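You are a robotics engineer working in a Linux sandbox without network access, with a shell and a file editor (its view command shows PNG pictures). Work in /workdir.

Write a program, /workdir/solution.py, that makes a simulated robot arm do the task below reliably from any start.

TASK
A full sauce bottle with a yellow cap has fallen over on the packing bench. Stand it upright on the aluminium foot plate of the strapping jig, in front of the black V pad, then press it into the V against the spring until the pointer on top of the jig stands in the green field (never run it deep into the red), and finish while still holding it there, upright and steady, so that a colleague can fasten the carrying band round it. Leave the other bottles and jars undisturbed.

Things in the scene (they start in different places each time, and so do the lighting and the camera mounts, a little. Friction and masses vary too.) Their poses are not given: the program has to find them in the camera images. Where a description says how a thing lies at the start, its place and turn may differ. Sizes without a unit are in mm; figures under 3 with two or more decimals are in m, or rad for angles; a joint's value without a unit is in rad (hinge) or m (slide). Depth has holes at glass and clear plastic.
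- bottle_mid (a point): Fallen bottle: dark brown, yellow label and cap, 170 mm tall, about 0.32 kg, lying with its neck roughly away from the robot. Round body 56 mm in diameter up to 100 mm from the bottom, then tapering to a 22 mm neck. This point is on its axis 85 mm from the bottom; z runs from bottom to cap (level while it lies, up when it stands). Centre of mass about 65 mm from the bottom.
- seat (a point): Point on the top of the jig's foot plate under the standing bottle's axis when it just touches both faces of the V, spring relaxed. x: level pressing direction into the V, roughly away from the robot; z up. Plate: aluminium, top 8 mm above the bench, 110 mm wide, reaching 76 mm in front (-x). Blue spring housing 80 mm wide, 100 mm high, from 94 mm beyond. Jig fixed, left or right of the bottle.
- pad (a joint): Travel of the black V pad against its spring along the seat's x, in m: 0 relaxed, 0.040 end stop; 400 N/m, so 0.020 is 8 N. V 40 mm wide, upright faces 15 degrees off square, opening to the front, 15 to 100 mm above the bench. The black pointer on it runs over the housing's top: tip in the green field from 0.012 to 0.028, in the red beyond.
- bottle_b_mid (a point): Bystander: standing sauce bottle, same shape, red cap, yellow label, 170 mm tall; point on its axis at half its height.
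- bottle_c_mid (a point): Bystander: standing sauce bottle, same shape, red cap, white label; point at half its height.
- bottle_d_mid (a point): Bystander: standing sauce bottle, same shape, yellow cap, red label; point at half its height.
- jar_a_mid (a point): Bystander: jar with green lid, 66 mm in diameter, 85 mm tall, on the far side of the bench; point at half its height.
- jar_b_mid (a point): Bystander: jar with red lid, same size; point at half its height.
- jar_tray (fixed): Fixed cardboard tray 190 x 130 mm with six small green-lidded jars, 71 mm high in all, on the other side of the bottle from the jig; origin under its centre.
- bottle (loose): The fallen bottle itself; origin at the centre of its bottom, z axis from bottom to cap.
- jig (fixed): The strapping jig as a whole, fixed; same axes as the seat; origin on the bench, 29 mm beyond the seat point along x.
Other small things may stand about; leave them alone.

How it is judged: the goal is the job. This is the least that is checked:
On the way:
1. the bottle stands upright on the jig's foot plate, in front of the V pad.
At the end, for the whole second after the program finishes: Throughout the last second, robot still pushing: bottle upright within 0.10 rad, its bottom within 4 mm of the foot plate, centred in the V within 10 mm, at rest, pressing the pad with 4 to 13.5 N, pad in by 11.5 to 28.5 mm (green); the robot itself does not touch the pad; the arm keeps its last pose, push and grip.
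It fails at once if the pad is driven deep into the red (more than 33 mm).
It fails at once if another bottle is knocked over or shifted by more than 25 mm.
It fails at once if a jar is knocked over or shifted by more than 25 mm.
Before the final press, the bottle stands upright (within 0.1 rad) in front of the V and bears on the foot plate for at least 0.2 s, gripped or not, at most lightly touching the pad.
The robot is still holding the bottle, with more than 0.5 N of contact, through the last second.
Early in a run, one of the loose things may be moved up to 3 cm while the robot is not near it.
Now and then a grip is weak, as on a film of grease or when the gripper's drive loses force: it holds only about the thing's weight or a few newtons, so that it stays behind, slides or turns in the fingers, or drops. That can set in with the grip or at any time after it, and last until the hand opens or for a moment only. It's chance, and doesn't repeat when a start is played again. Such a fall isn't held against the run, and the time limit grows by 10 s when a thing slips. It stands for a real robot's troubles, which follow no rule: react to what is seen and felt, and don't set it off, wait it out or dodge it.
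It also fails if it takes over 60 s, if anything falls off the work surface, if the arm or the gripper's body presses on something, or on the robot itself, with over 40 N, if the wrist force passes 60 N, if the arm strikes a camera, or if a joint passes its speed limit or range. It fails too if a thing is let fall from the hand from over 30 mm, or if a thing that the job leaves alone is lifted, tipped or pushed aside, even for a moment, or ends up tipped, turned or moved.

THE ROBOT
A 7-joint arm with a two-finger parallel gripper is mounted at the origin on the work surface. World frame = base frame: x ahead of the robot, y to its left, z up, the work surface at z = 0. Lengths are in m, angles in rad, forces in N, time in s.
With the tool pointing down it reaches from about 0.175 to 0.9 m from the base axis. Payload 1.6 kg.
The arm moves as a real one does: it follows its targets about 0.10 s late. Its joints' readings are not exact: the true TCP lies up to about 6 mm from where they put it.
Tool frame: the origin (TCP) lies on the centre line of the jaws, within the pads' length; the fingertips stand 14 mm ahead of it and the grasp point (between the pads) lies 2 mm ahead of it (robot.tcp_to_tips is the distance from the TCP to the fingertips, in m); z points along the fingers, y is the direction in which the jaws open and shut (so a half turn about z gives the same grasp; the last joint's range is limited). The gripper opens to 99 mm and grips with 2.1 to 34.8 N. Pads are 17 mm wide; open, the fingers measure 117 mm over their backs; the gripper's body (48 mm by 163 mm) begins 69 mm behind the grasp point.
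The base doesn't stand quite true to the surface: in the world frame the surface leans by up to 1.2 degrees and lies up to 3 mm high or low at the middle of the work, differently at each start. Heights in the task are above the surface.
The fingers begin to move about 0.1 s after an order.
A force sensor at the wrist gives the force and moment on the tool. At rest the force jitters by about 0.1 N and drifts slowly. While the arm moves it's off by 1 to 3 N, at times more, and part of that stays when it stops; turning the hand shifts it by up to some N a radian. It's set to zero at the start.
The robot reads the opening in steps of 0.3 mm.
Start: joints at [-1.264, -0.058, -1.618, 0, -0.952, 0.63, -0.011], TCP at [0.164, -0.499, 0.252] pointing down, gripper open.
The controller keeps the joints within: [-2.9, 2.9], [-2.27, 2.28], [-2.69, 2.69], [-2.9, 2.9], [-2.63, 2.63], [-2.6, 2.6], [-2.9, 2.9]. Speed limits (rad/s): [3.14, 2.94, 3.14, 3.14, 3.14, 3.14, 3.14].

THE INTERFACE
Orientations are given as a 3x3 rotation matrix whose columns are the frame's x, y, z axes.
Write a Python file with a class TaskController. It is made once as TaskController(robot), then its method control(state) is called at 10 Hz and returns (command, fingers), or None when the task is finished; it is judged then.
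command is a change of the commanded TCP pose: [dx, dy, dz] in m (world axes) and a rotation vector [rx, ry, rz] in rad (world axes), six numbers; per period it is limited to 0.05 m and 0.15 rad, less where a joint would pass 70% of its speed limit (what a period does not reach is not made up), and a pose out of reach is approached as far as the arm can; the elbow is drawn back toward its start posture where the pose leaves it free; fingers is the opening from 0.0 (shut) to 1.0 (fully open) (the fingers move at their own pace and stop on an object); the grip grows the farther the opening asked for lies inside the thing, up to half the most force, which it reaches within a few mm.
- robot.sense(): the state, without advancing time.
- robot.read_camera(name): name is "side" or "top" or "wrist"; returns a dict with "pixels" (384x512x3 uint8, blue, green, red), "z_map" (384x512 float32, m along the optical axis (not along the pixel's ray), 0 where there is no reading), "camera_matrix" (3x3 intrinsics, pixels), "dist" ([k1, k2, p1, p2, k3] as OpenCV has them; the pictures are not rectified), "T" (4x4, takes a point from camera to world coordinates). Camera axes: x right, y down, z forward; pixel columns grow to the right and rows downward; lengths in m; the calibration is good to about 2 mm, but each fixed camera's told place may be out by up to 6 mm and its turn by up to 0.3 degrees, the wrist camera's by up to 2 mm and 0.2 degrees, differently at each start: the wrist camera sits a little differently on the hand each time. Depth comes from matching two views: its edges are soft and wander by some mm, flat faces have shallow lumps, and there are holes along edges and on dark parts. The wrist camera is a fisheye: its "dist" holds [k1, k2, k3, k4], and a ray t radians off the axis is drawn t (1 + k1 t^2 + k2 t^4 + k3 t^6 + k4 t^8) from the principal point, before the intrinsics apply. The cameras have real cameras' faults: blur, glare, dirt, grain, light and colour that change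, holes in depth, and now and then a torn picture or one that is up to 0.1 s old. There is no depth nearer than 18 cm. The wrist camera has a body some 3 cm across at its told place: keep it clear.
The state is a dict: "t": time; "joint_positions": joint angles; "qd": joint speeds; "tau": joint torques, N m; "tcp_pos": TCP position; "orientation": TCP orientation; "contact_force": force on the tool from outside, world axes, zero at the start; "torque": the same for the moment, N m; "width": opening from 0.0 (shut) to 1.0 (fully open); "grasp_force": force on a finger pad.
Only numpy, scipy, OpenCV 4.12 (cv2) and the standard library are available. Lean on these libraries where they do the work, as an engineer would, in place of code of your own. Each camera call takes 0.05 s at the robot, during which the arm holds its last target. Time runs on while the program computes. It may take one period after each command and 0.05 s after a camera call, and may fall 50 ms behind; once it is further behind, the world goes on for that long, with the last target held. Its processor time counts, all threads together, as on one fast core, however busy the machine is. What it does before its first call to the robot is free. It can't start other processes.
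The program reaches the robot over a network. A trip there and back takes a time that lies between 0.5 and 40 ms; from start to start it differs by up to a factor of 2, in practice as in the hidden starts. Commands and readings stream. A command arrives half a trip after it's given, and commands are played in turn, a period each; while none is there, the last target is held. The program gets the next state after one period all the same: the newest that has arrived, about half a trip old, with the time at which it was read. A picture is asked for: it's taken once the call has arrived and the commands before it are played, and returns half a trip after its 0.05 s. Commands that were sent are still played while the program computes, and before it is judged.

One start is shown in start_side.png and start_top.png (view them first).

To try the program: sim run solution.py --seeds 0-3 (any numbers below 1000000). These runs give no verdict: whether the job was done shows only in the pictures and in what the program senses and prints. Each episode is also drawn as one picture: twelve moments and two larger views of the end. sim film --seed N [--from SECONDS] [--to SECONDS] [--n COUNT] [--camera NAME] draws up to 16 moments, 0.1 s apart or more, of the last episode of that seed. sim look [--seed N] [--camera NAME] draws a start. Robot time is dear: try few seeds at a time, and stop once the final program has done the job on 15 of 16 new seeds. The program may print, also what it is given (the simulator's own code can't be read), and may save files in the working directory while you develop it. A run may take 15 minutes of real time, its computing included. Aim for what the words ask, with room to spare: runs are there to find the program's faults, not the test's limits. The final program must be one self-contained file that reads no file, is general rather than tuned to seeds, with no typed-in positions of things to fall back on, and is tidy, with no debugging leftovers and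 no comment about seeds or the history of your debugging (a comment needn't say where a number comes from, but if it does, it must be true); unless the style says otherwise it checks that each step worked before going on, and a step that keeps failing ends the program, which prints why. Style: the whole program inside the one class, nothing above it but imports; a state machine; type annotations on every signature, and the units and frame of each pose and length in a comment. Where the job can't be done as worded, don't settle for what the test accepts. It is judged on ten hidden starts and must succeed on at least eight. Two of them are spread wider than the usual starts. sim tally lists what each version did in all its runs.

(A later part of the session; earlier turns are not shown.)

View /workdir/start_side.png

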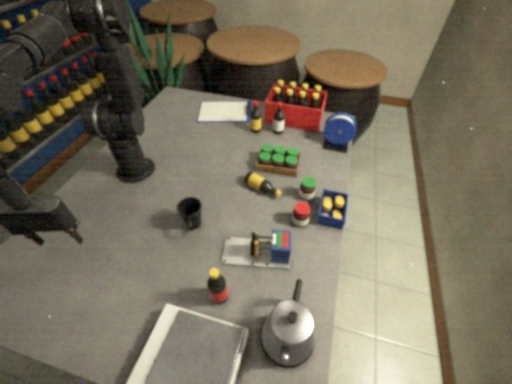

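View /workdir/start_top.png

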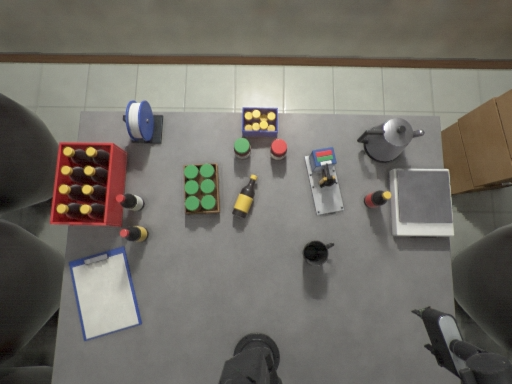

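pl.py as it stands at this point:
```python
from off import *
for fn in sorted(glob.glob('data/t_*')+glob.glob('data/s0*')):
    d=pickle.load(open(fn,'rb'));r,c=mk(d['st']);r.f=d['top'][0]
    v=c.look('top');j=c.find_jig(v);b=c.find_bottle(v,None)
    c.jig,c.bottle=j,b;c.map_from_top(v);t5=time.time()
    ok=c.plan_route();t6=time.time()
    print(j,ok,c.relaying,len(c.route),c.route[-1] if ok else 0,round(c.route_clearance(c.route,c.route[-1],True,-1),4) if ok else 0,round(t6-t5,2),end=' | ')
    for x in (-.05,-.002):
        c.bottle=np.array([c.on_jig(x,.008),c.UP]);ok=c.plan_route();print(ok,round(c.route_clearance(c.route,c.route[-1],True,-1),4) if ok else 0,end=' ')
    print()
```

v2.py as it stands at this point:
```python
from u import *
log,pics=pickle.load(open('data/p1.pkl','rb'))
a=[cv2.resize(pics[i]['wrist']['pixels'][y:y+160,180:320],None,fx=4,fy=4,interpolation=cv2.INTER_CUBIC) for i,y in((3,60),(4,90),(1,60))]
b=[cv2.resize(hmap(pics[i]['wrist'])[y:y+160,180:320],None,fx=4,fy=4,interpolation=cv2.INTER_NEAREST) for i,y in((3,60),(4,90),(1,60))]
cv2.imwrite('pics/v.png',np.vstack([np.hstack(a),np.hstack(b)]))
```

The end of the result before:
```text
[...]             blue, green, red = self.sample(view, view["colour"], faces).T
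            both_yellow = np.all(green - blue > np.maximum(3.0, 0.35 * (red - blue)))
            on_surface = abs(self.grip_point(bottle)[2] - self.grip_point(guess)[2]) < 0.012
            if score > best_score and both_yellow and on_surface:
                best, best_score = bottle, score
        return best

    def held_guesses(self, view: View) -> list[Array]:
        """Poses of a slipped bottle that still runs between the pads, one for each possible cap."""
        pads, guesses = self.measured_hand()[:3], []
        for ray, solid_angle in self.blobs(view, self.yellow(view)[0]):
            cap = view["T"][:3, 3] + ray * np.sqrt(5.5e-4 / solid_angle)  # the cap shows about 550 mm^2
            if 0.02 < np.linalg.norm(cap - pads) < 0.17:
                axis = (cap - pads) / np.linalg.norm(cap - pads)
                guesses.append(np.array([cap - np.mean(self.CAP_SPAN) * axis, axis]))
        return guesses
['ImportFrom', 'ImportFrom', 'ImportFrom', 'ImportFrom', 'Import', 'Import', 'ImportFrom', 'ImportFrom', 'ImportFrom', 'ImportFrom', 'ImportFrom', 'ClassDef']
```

```bash
cd /workdir; export OMP_NUM_THREADS=1; python3 pl.py | grep -c "True False 4"; sim run solution.py --seeds 100-107 | grep -v printed | tee f1.txt
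```

```text
12
seed 100: ran (30.25 s, 0.6 s of it while the program computed)
  peaks (forces smoothed over 0.04 s; joint_speed as a share of its limit): {'wrist_N': 9.29, 'joint_speed': 0.48}
    Holding the bottle in the V with 8.2 N, 17 mm beyond the seat.
seed 101: ran (19.8 s, 0.61 s of it while the program computed)
  peaks (forces smoothed over 0.04 s; joint_speed as a share of its limit): {'wrist_N': 9.46, 'joint_speed': 0.51}
    Holding the bottle in the V with 8.3 N, 20 mm beyond the seat.
seed 102: ran (22.04 s, 0.57 s of it while the program computed)
  peaks (forces smoothed over 0.04 s; joint_speed as a share of its limit): {'wrist_N': 9.41, 'joint_speed': 0.52}
    Holding the bottle in the V with 8.5 N, 18 mm beyond the seat.
seed 103: ran (21.37 s, 0.6 s of it while the program computed)
  peaks (forces smoothed over 0.04 s; joint_speed as a share of its limit): {'wrist_N': 9.09, 'joint_speed': 0.48}
    Holding the bottle in the V with 7.6 N, 19 mm beyond the seat.
seed 104: ran (22.99 s, 0.5 s of it while the program computed)
  peaks (forces smoothed over 0.04 s; joint_speed as a share of its limit): {'wrist_N': 10.42, 'joint_speed': 0.52}
    Holding the bottle in the V with 7.8 N, 22 mm beyond the seat.
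seed 105: ran (20.73 s, 0.37 s of it while the program computed)
  peaks (forces smoothed over 0.04 s; joint_speed as a share of its limit): {'wrist_N': 9.79, 'joint_speed': 0.51}
    Holding the bottle in the V with 8.3 N, 18 mm beyond the seat.
seed 106: ran (20.77 s, 0.28 s of it while the program computed)
  peaks (forces smoothed over 0.04 s; joint_speed as a share of its limit): {'wrist_N': 10.11, 'joint_speed': 0.46}
    Holding the bottle in the V with 8.8 N, 17 mm beyond the seat.
seed 107: ran (21.06 s, 0.28 s of it while the program computed)
  peaks (forces smoothed over 0.04 s; joint_speed as a share of its limit): {'wrist_N': 10.15, 'joint_speed': 0.42}
    Holding the bottle in the V with 8.6 N, 18 mm beyond the seat.
seed 100 drawn, picture: /workdir/pics/film_51_100.png
seed 101 drawn, picture: /workdir/pics/film_51_101.png
seed 102 drawn, picture: /workdir/pics/film_51_102.png
seed 103 drawn, picture: /workdir/pics/film_51_103.png
seed 104 drawn, picture: /workdir/pics/film_51_104.png
seed 105 drawn, picture: /workdir/pics/film_51_105.png
seed 106 drawn, picture: /workdir/pics/film_51_106.png
seed 107 drawn, picture: /workdir/pics/film_51_107.png
8 run
```

```bash
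cd /workdir && sim run solution.py --seeds 108-115 > f2.txt 2>&1; cat f2.txt | cut -c1-260; ls pics | tail -20
```

```text
seed 108: ran (21.58 s, 0.79 s of it while the program computed)
  peaks (forces smoothed over 0.04 s; joint_speed as a share of its limit): {'wrist_N': 10.43, 'joint_speed': 0.51}
  printed:
    Holding the bottle in the V with 8.2 N, 19 mm beyond the seat.
seed 109: ran (21.36 s, 0.67 s of it while the program computed)
  peaks (forces smoothed over 0.04 s; joint_speed as a share of its limit): {'wrist_N': 9.24, 'joint_speed': 0.45}
  printed:
    Holding the bottle in the V with 7.9 N, 21 mm beyond the seat.
seed 110: ran (21.72 s, 0.94 s of it while the program computed)
  peaks (forces smoothed over 0.04 s; joint_speed as a share of its limit): {'wrist_N': 9.79, 'joint_speed': 0.55}
  printed:
    Holding the bottle in the V with 8.4 N, 18 mm beyond the seat.
seed 111: ran (21.88 s, 0.71 s of it while the program computed)
  peaks (forces smoothed over 0.04 s; joint_speed as a share of its limit): {'wrist_N': 9.91, 'joint_speed': 0.39}
  printed:
    Holding the bottle in the V with 8.5 N, 17 mm beyond the seat.
seed 112: ran (20.58 s, 0.09 s of it while the program computed)
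  peaks (forces smoothed over 0.04 s; joint_speed as a share of its limit): {'wrist_N': 10.48, 'joint_speed': 0.52}
  printed:
    Holding the bottle in the V with 8.6 N, 17 mm beyond the seat.
seed 113: ran (31.02 s, 0.39 s of it while the program computed)
  peaks (forces smoothed over 0.04 s; joint_speed as a share of its limit): {'wrist_N': 10.04, 'joint_speed': 0.49}
  printed:
    Holding the bottle in the V with 8.4 N, 18 mm beyond the seat.
seed 114: ran (19.52 s, 0.35 s of it while the program computed)
  peaks (forces smoothed over 0.04 s; joint_speed as a share of its limit): {'wrist_N': 9.55, 'joint_speed': 0.52}
  printed:
    Holding the bottle in the V with 8.4 N, 19 mm beyond the seat.
seed 115: ran (26.58 s, 0.43 s of it while the program computed)
  peaks (forces smoothed over 0.04 s; joint_speed as a share of its limit): {'wrist_N': 9.41, 'joint_speed': 0.53}
  printed:
    8.0 s: the grip failed or the bottle met something
    Holding the bottle in the V with 8.2 N, 19 mm beyond the seat.
seed 108 drawn, picture: /workdir/pics/film_59_108.png
seed 109 drawn, picture: /workdir/pics/film_59_109.png
seed 110 drawn, picture: /workdir/pics/film_59_110.png
seed 111 drawn, picture: /workdir/pics/film_59_111.png
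seed 112 drawn, picture: /workdir/pics/film_59_112.png
seed 113 drawn, picture: /workdir/pics/film_59_113.png
seed 114 drawn, picture: /workdir/pics/film_59_114.png
seed 115 drawn, picture: /workdir/pics/film_59_115.png
8 run
film_51_106.png
film_51_107.png
film_59_108.png
film_59_109.png
film_59_110.png
film_59_111.png
film_59_112.png
film_59_113.png
film_59_114.png
film_59_115.png
look_1.png
look_2.png
look_3.png
look_4.png
part_0_16.png
part_1_16.png
part_2_16.png
part_3_16.png
t.png
v.png
```

View /workdir/pics/film_59_115.png

```bash
cd /workdir && sim tally; cat f1.txt | cut -c1-200
```

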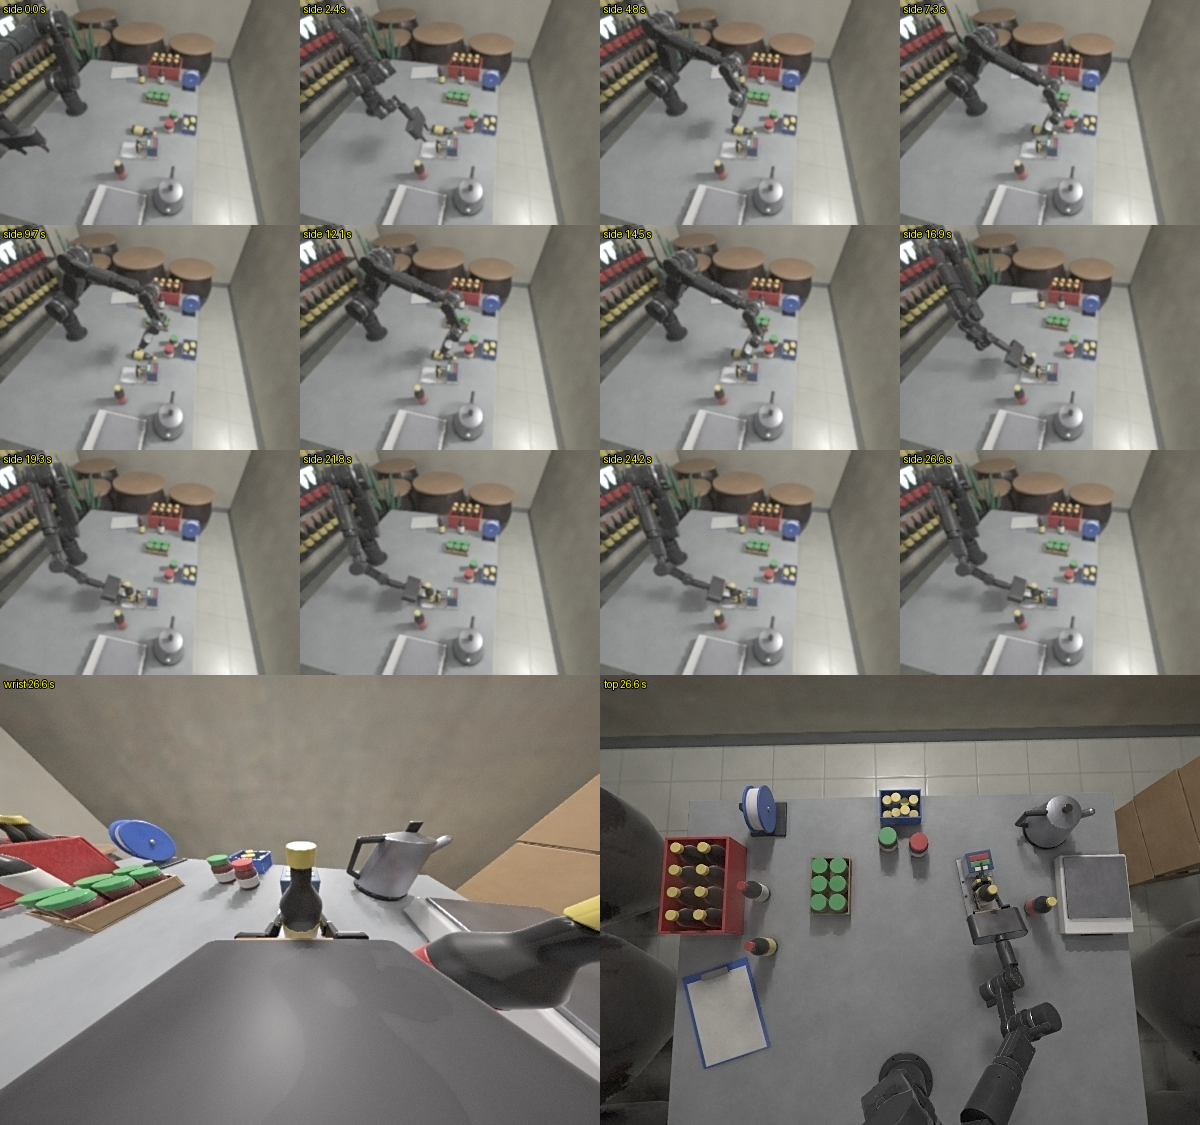

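```text
versions 1-9: 32 runs
version 10, dev2.py: 1 runs, on seeds 14; peak wrist force 10 N, highest fall 0 mm, largest shift of a thing to be left alone 0 mm
version 11, dev3.py: 1 runs, on seeds 15; peak wrist force 11 N, highest fall 0 mm, largest shift of a thing to be left alone 0 mm
version 12, dev4.py: 1 runs, on seeds 16; peak wrist force 5 N, highest fall 7 mm, largest shift of a thing to be left alone 10 mm
version 13, dev1.py: 1 runs, on seeds 13; peak wrist force 10 N, highest fall 23 mm, largest shift of a thing to be left alone 0 mm
version 14, dev2.py: 1 runs, on seeds 14; peak wrist force 4 N, highest fall 19 mm, largest shift of a thing to be left alone 0 mm
version 15, dev3.py: 1 runs, on seeds 15; peak wrist force 7 N, highest fall 0 mm, largest shift of a thing to be left alone 0 mm
version 16, dev4.py: 1 runs, on seeds 16; peak wrist force 36 N, highest fall 10 mm, largest shift of a thing to be left alone 93 mm
version 17, dev1.py: 1 runs, on seeds 16; peak wrist force 38 N, highest fall 6 mm, largest shift of a thing to be left alone 37 mm
version 18, dev2.py: 1 runs, on seeds 14; peak wrist force 10 N, highest fall 11 mm, largest shift of a thing to be left alone 0 mm
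version 19, dev3.py: 1 runs, on seeds 15; peak wrist force 12 N, highest fall 0 mm, largest shift of a thing to be left alone 0 mm
version 20, dev4.py: 1 runs, on seeds 17; peak wrist force 10 N, highest fall 2 mm, largest shift of a thing to be left alone 0 mm
version 21, solution.py as it stands: 16 runs, on seeds 100-115; peak wrist force 10 N, highest fall 0 mm, largest shift of a thing to be left alone 0 mm
seed 100: ran (30.25 s, 0.6 s of it while the program computed)
  peaks (forces smoothed over 0.04 s; joint_speed as a share of its limit): {'wrist_N': 9.29, 'joint_speed': 0.48}
    Holding the bottle in the V with 8.2 N, 17 mm beyond the seat.
seed 101: ran (19.8 s, 0.61 s of it while the program computed)
  peaks (forces smoothed over 0.04 s; joint_speed as a share of its limit): {'wrist_N': 9.46, 'joint_speed': 0.51}
    Holding the bottle in the V with 8.3 N, 20 mm beyond the seat.
seed 102: ran (22.04 s, 0.57 s of it while the program computed)
  peaks (forces smoothed over 0.04 s; joint_speed as a share of its limit): {'wrist_N': 9.41, 'joint_speed': 0.52}
    Holding the bottle in the V with 8.5 N, 18 mm beyond the seat.
seed 103: ran (21.37 s, 0.6 s of it while the program computed)
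  peaks (forces smoothed over 0.04 s; joint_speed as a share of its limit): {'wrist_N': 9.09, 'joint_speed': 0.48}
    Holding the bottle in the V with 7.6 N, 19 mm beyond the seat.
seed 104: ran (22.99 s, 0.5 s of it while the program computed)
  peaks (forces smoothed over 0.04 s; joint_speed as a share of its limit): {'wrist_N': 10.42, 'joint_speed': 0.52}
    Holding the bottle in the V with 7.8 N, 22 mm beyond the seat.
seed 105: ran (20.73 s, 0.37 s of it while the program computed)
  peaks (forces smoothed over 0.04 s; joint_speed as a share of its limit): {'wrist_N': 9.79, 'joint_speed': 0.51}
    Holding the bottle in the V with 8.3 N, 18 mm beyond the seat.
seed 106: ran (20.77 s, 0.28 s of it while the program computed)
  peaks (forces smoothed over 0.04 s; joint_speed as a share of its limit): {'wrist_N': 10.11, 'joint_speed': 0.46}
    Holding the bottle in the V with 8.8 N, 17 mm beyond the seat.
seed 107: ran (21.06 s, 0.28 s of it while the program computed)
  peaks (forces smoothed over 0.04 s; joint_speed as a share of its limit): {'wrist_N': 10.15, 'joint_speed': 0.42}
    Holding the bottle in the V with 8.6 N, 18 mm beyond the seat.
seed 100 drawn, picture: /workdir/pics/film_51_100.png
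seed 101 drawn, picture: /workdir/pics/film_51_101.png
seed 102 drawn, picture: /workdir/pics/film_51_102.png
seed 103 drawn, picture: /workdir/pics/film_51_103.png
seed 104 drawn, picture: /workdir/pics/film_51_104.png
seed 105 drawn, picture: /workdir/pics/film_51_105.png
seed 106 drawn, picture: /workdir/pics/film_51_106.png
seed 107 drawn, picture: /workdir/pics/film_51_107.png
8 run
```

```bash
cd /workdir && cat > mont.py <<'E'
import cv2,numpy as np,glob
T=[];W=[]
for s in range(100,116):
    f=glob.glob(f'pics/film_*_{s}.png')[0]; im=cv2.imread(f); top=im[675:,600:]; wr=im[675:,:600]
    h=cv2.cvtColor(top,cv2.COLOR_BGR2HSV).astype(int)
    b=((h[...,0]>95)&(h[...,0]<125)&(h[...,1]>70)).astype(np.float32)
    g=((h[...,0]>45)&(h[...,0]<90)&(h[...,1]>70)).astype(np.float32)
    r=(((h[...,0]>170)|(h[...,0]<6))&(h[...,1]>90)).astype(np.float32)
    k=lambda a,n:cv2.blur(a,(n,n))
    sc=k(b,23)*k(g,15)*k(r,15); sc[:150]=0
    y,x=np.unravel_index(sc.argmax(),sc.shape)
    c=cv2.getRectSubPix(top,(70,80),(float(x),float(y+17)))
    c=cv2.resize(c,None,fx=4.5,fy=4.5,interpolation=cv2.INTER_CUBIC); cv2.putText(c,str(s),(4,20),0,.7,(0,255,255),2); T.append(c)
    w=wr[130:290,220:380]; w=cv2.resize(w,None,fx=1.8,fy=1.8); cv2.putText(w,str(s),(4,20),0,.7,(0,255,255),2); W.append(w)
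cv2.imwrite('pics/t.png',np.vstack([np.hstack(T[i:i+4]) for i in range(0,16,4)]))
cv2.imwrite('pics/v.png',np.vstack([np.hstack(W[i:i+4]) for i in range(0,16,4)]))
E
python3 mont.py
```

View /workdir/pics/t.png

View /workdir/pics/v.png

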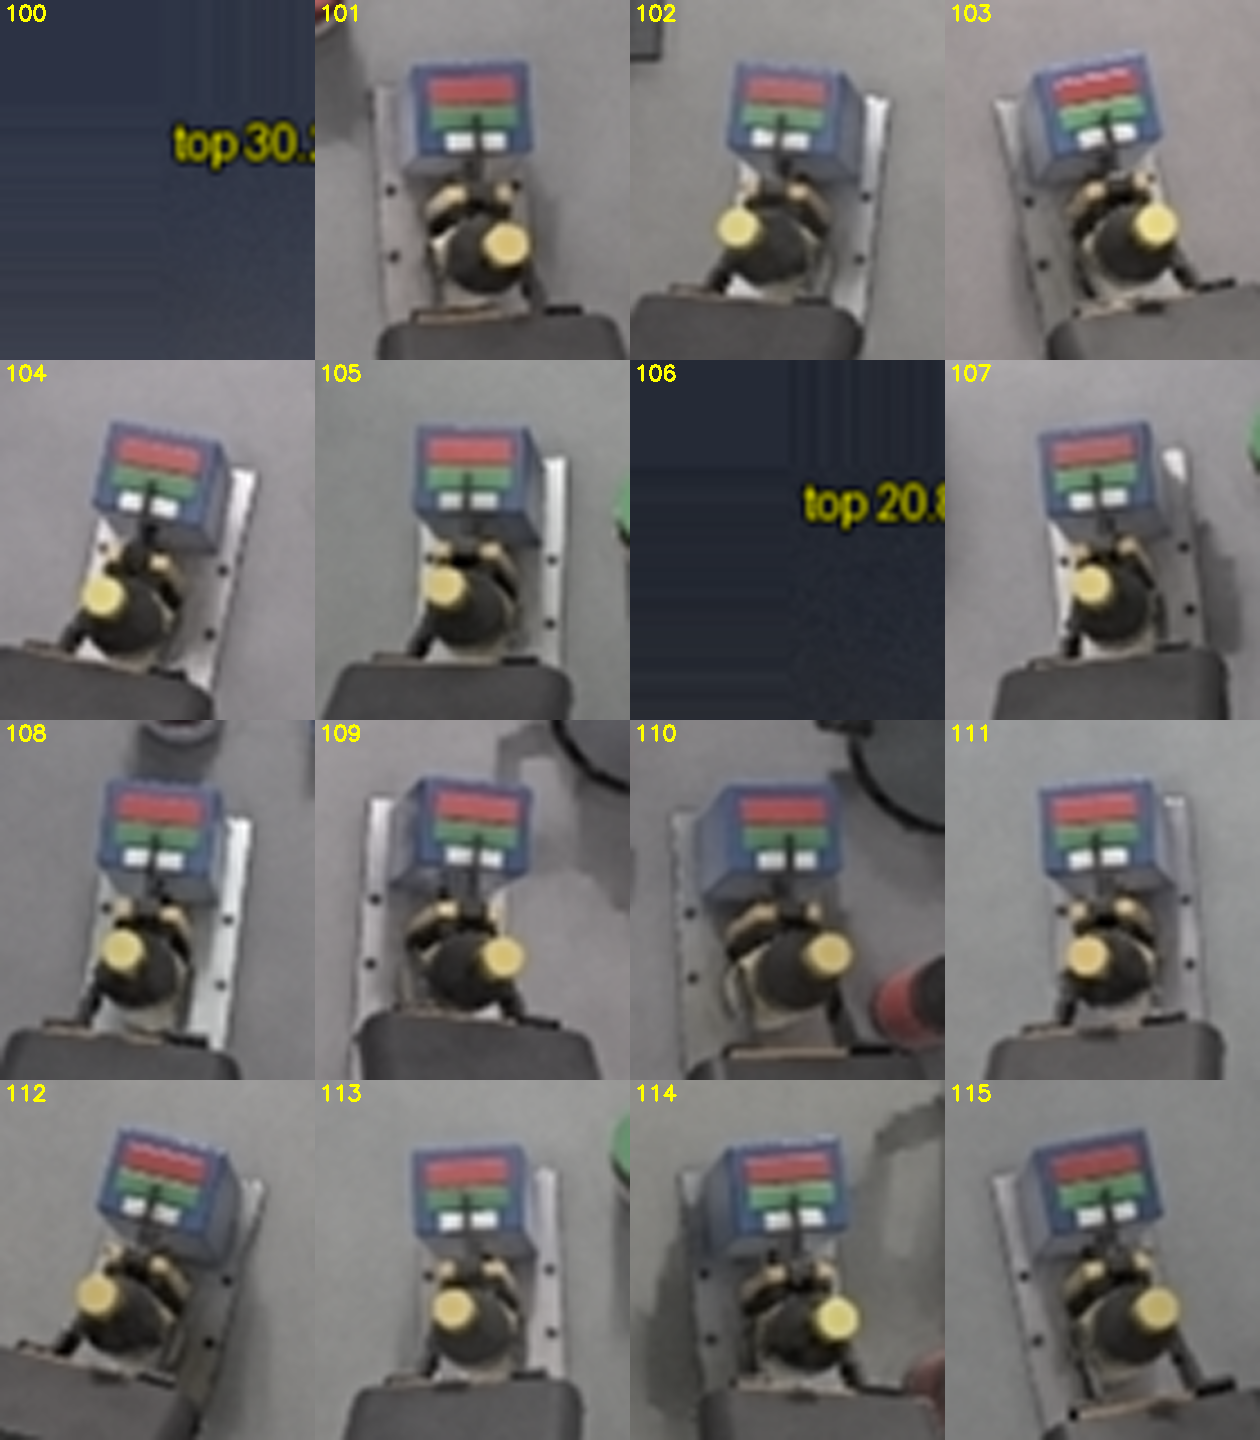

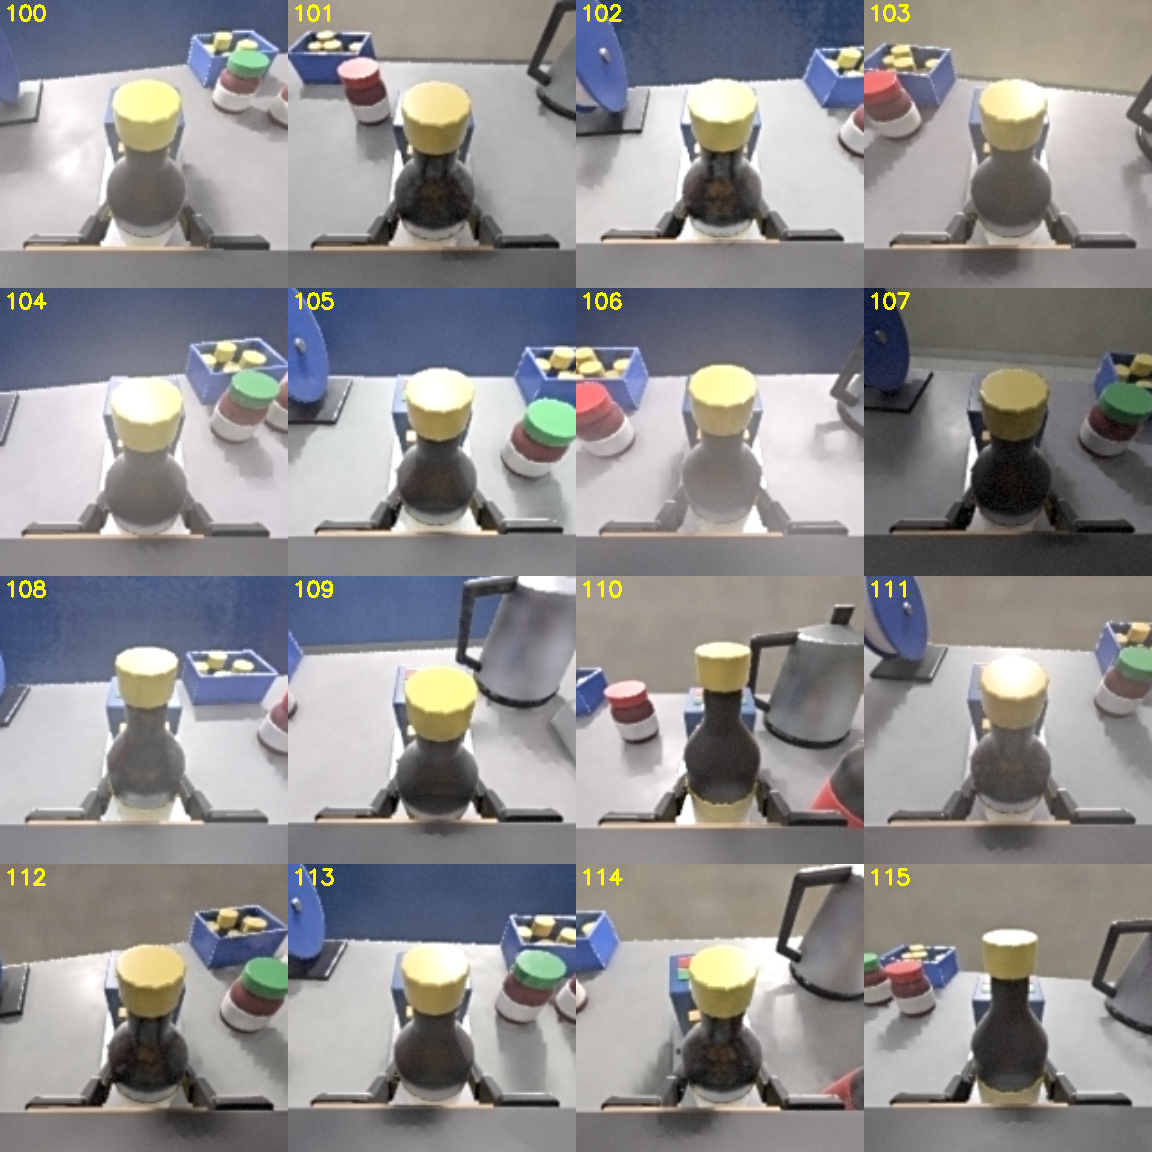

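```bash
cd /workdir && python3 -c "
import cv2,numpy as np
o=[cv2.resize(cv2.imread(f'pics/film_51_{s}.png')[675+90:675+290,600+130:600+470],None,fx=4,fy=4,interpolation=cv2.INTER_CUBIC) for s in (100,106)]
cv2.imwrite('pics/t.png',np.vstack(o))"
```

View /workdir/pics/t.png

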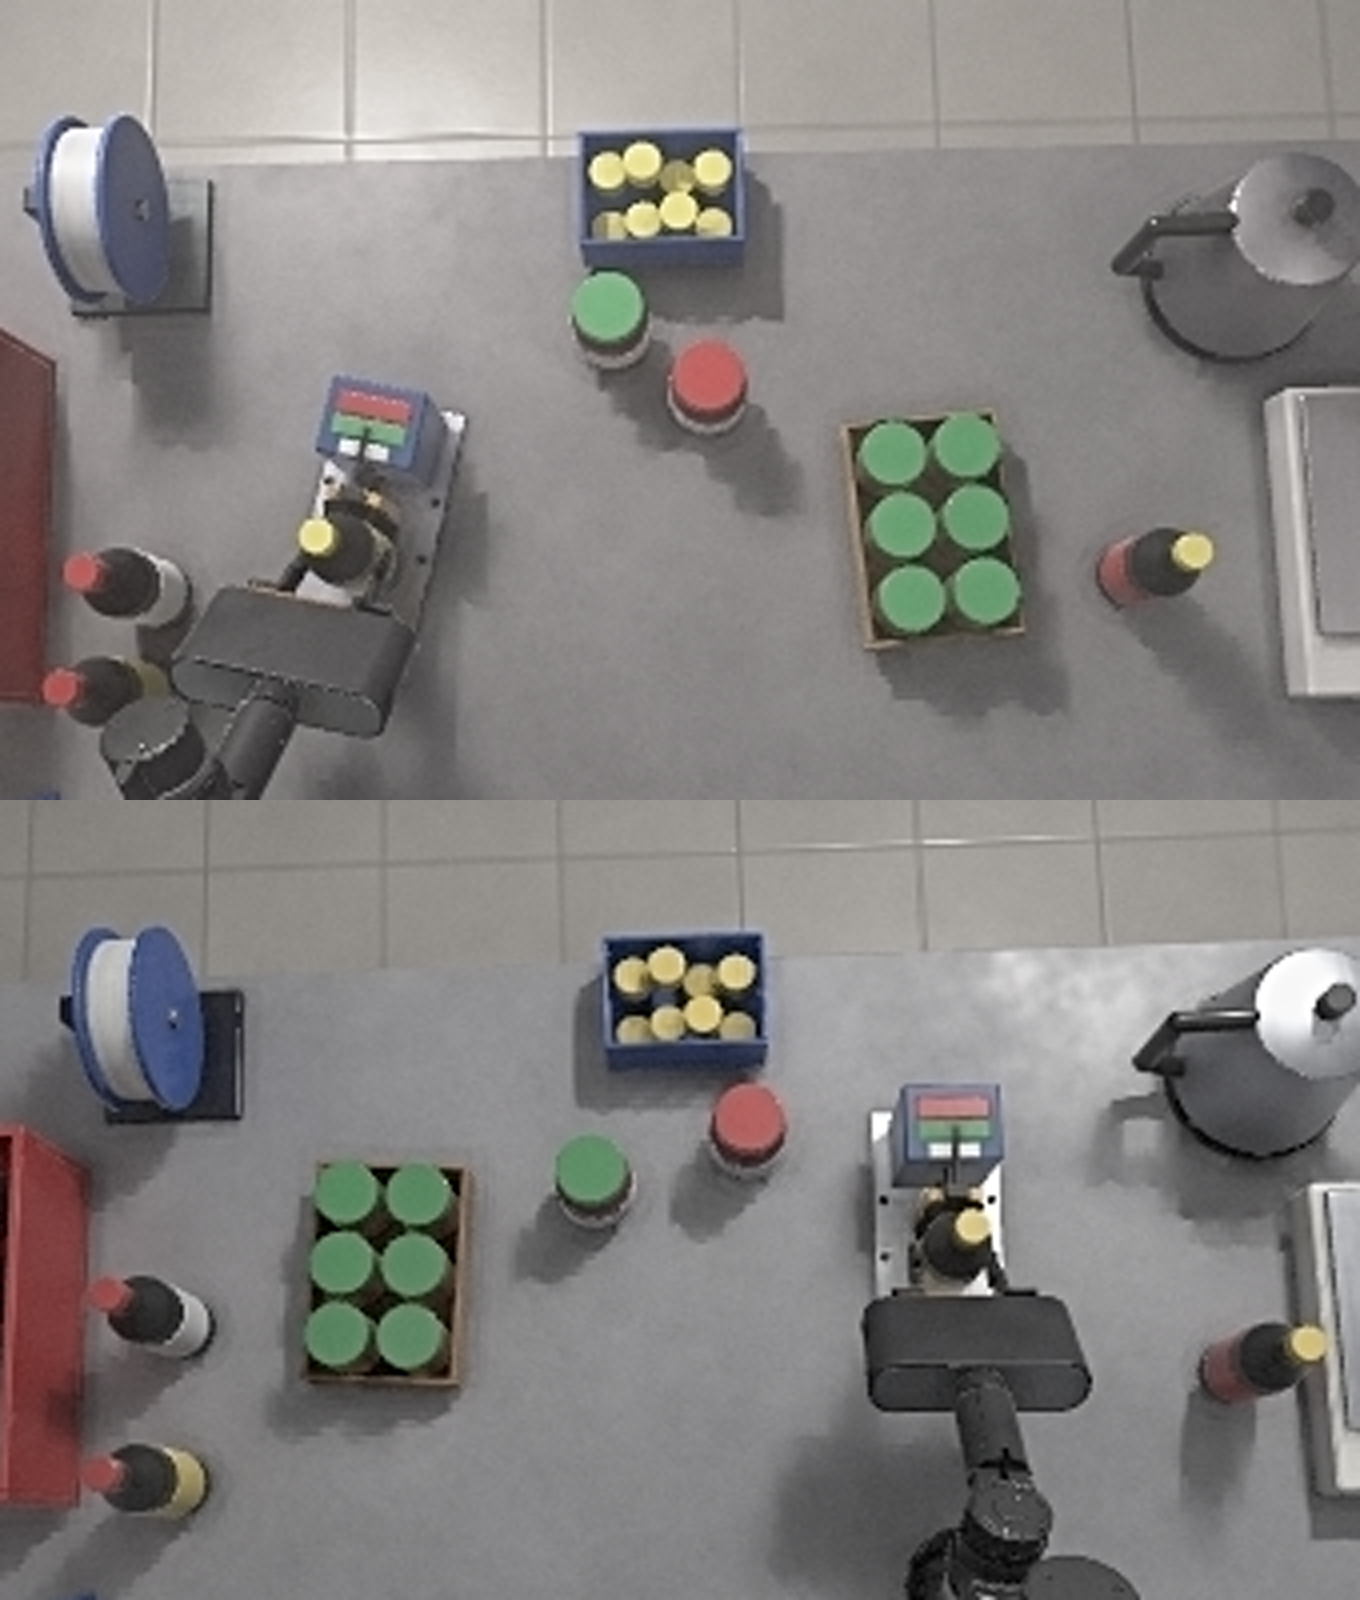

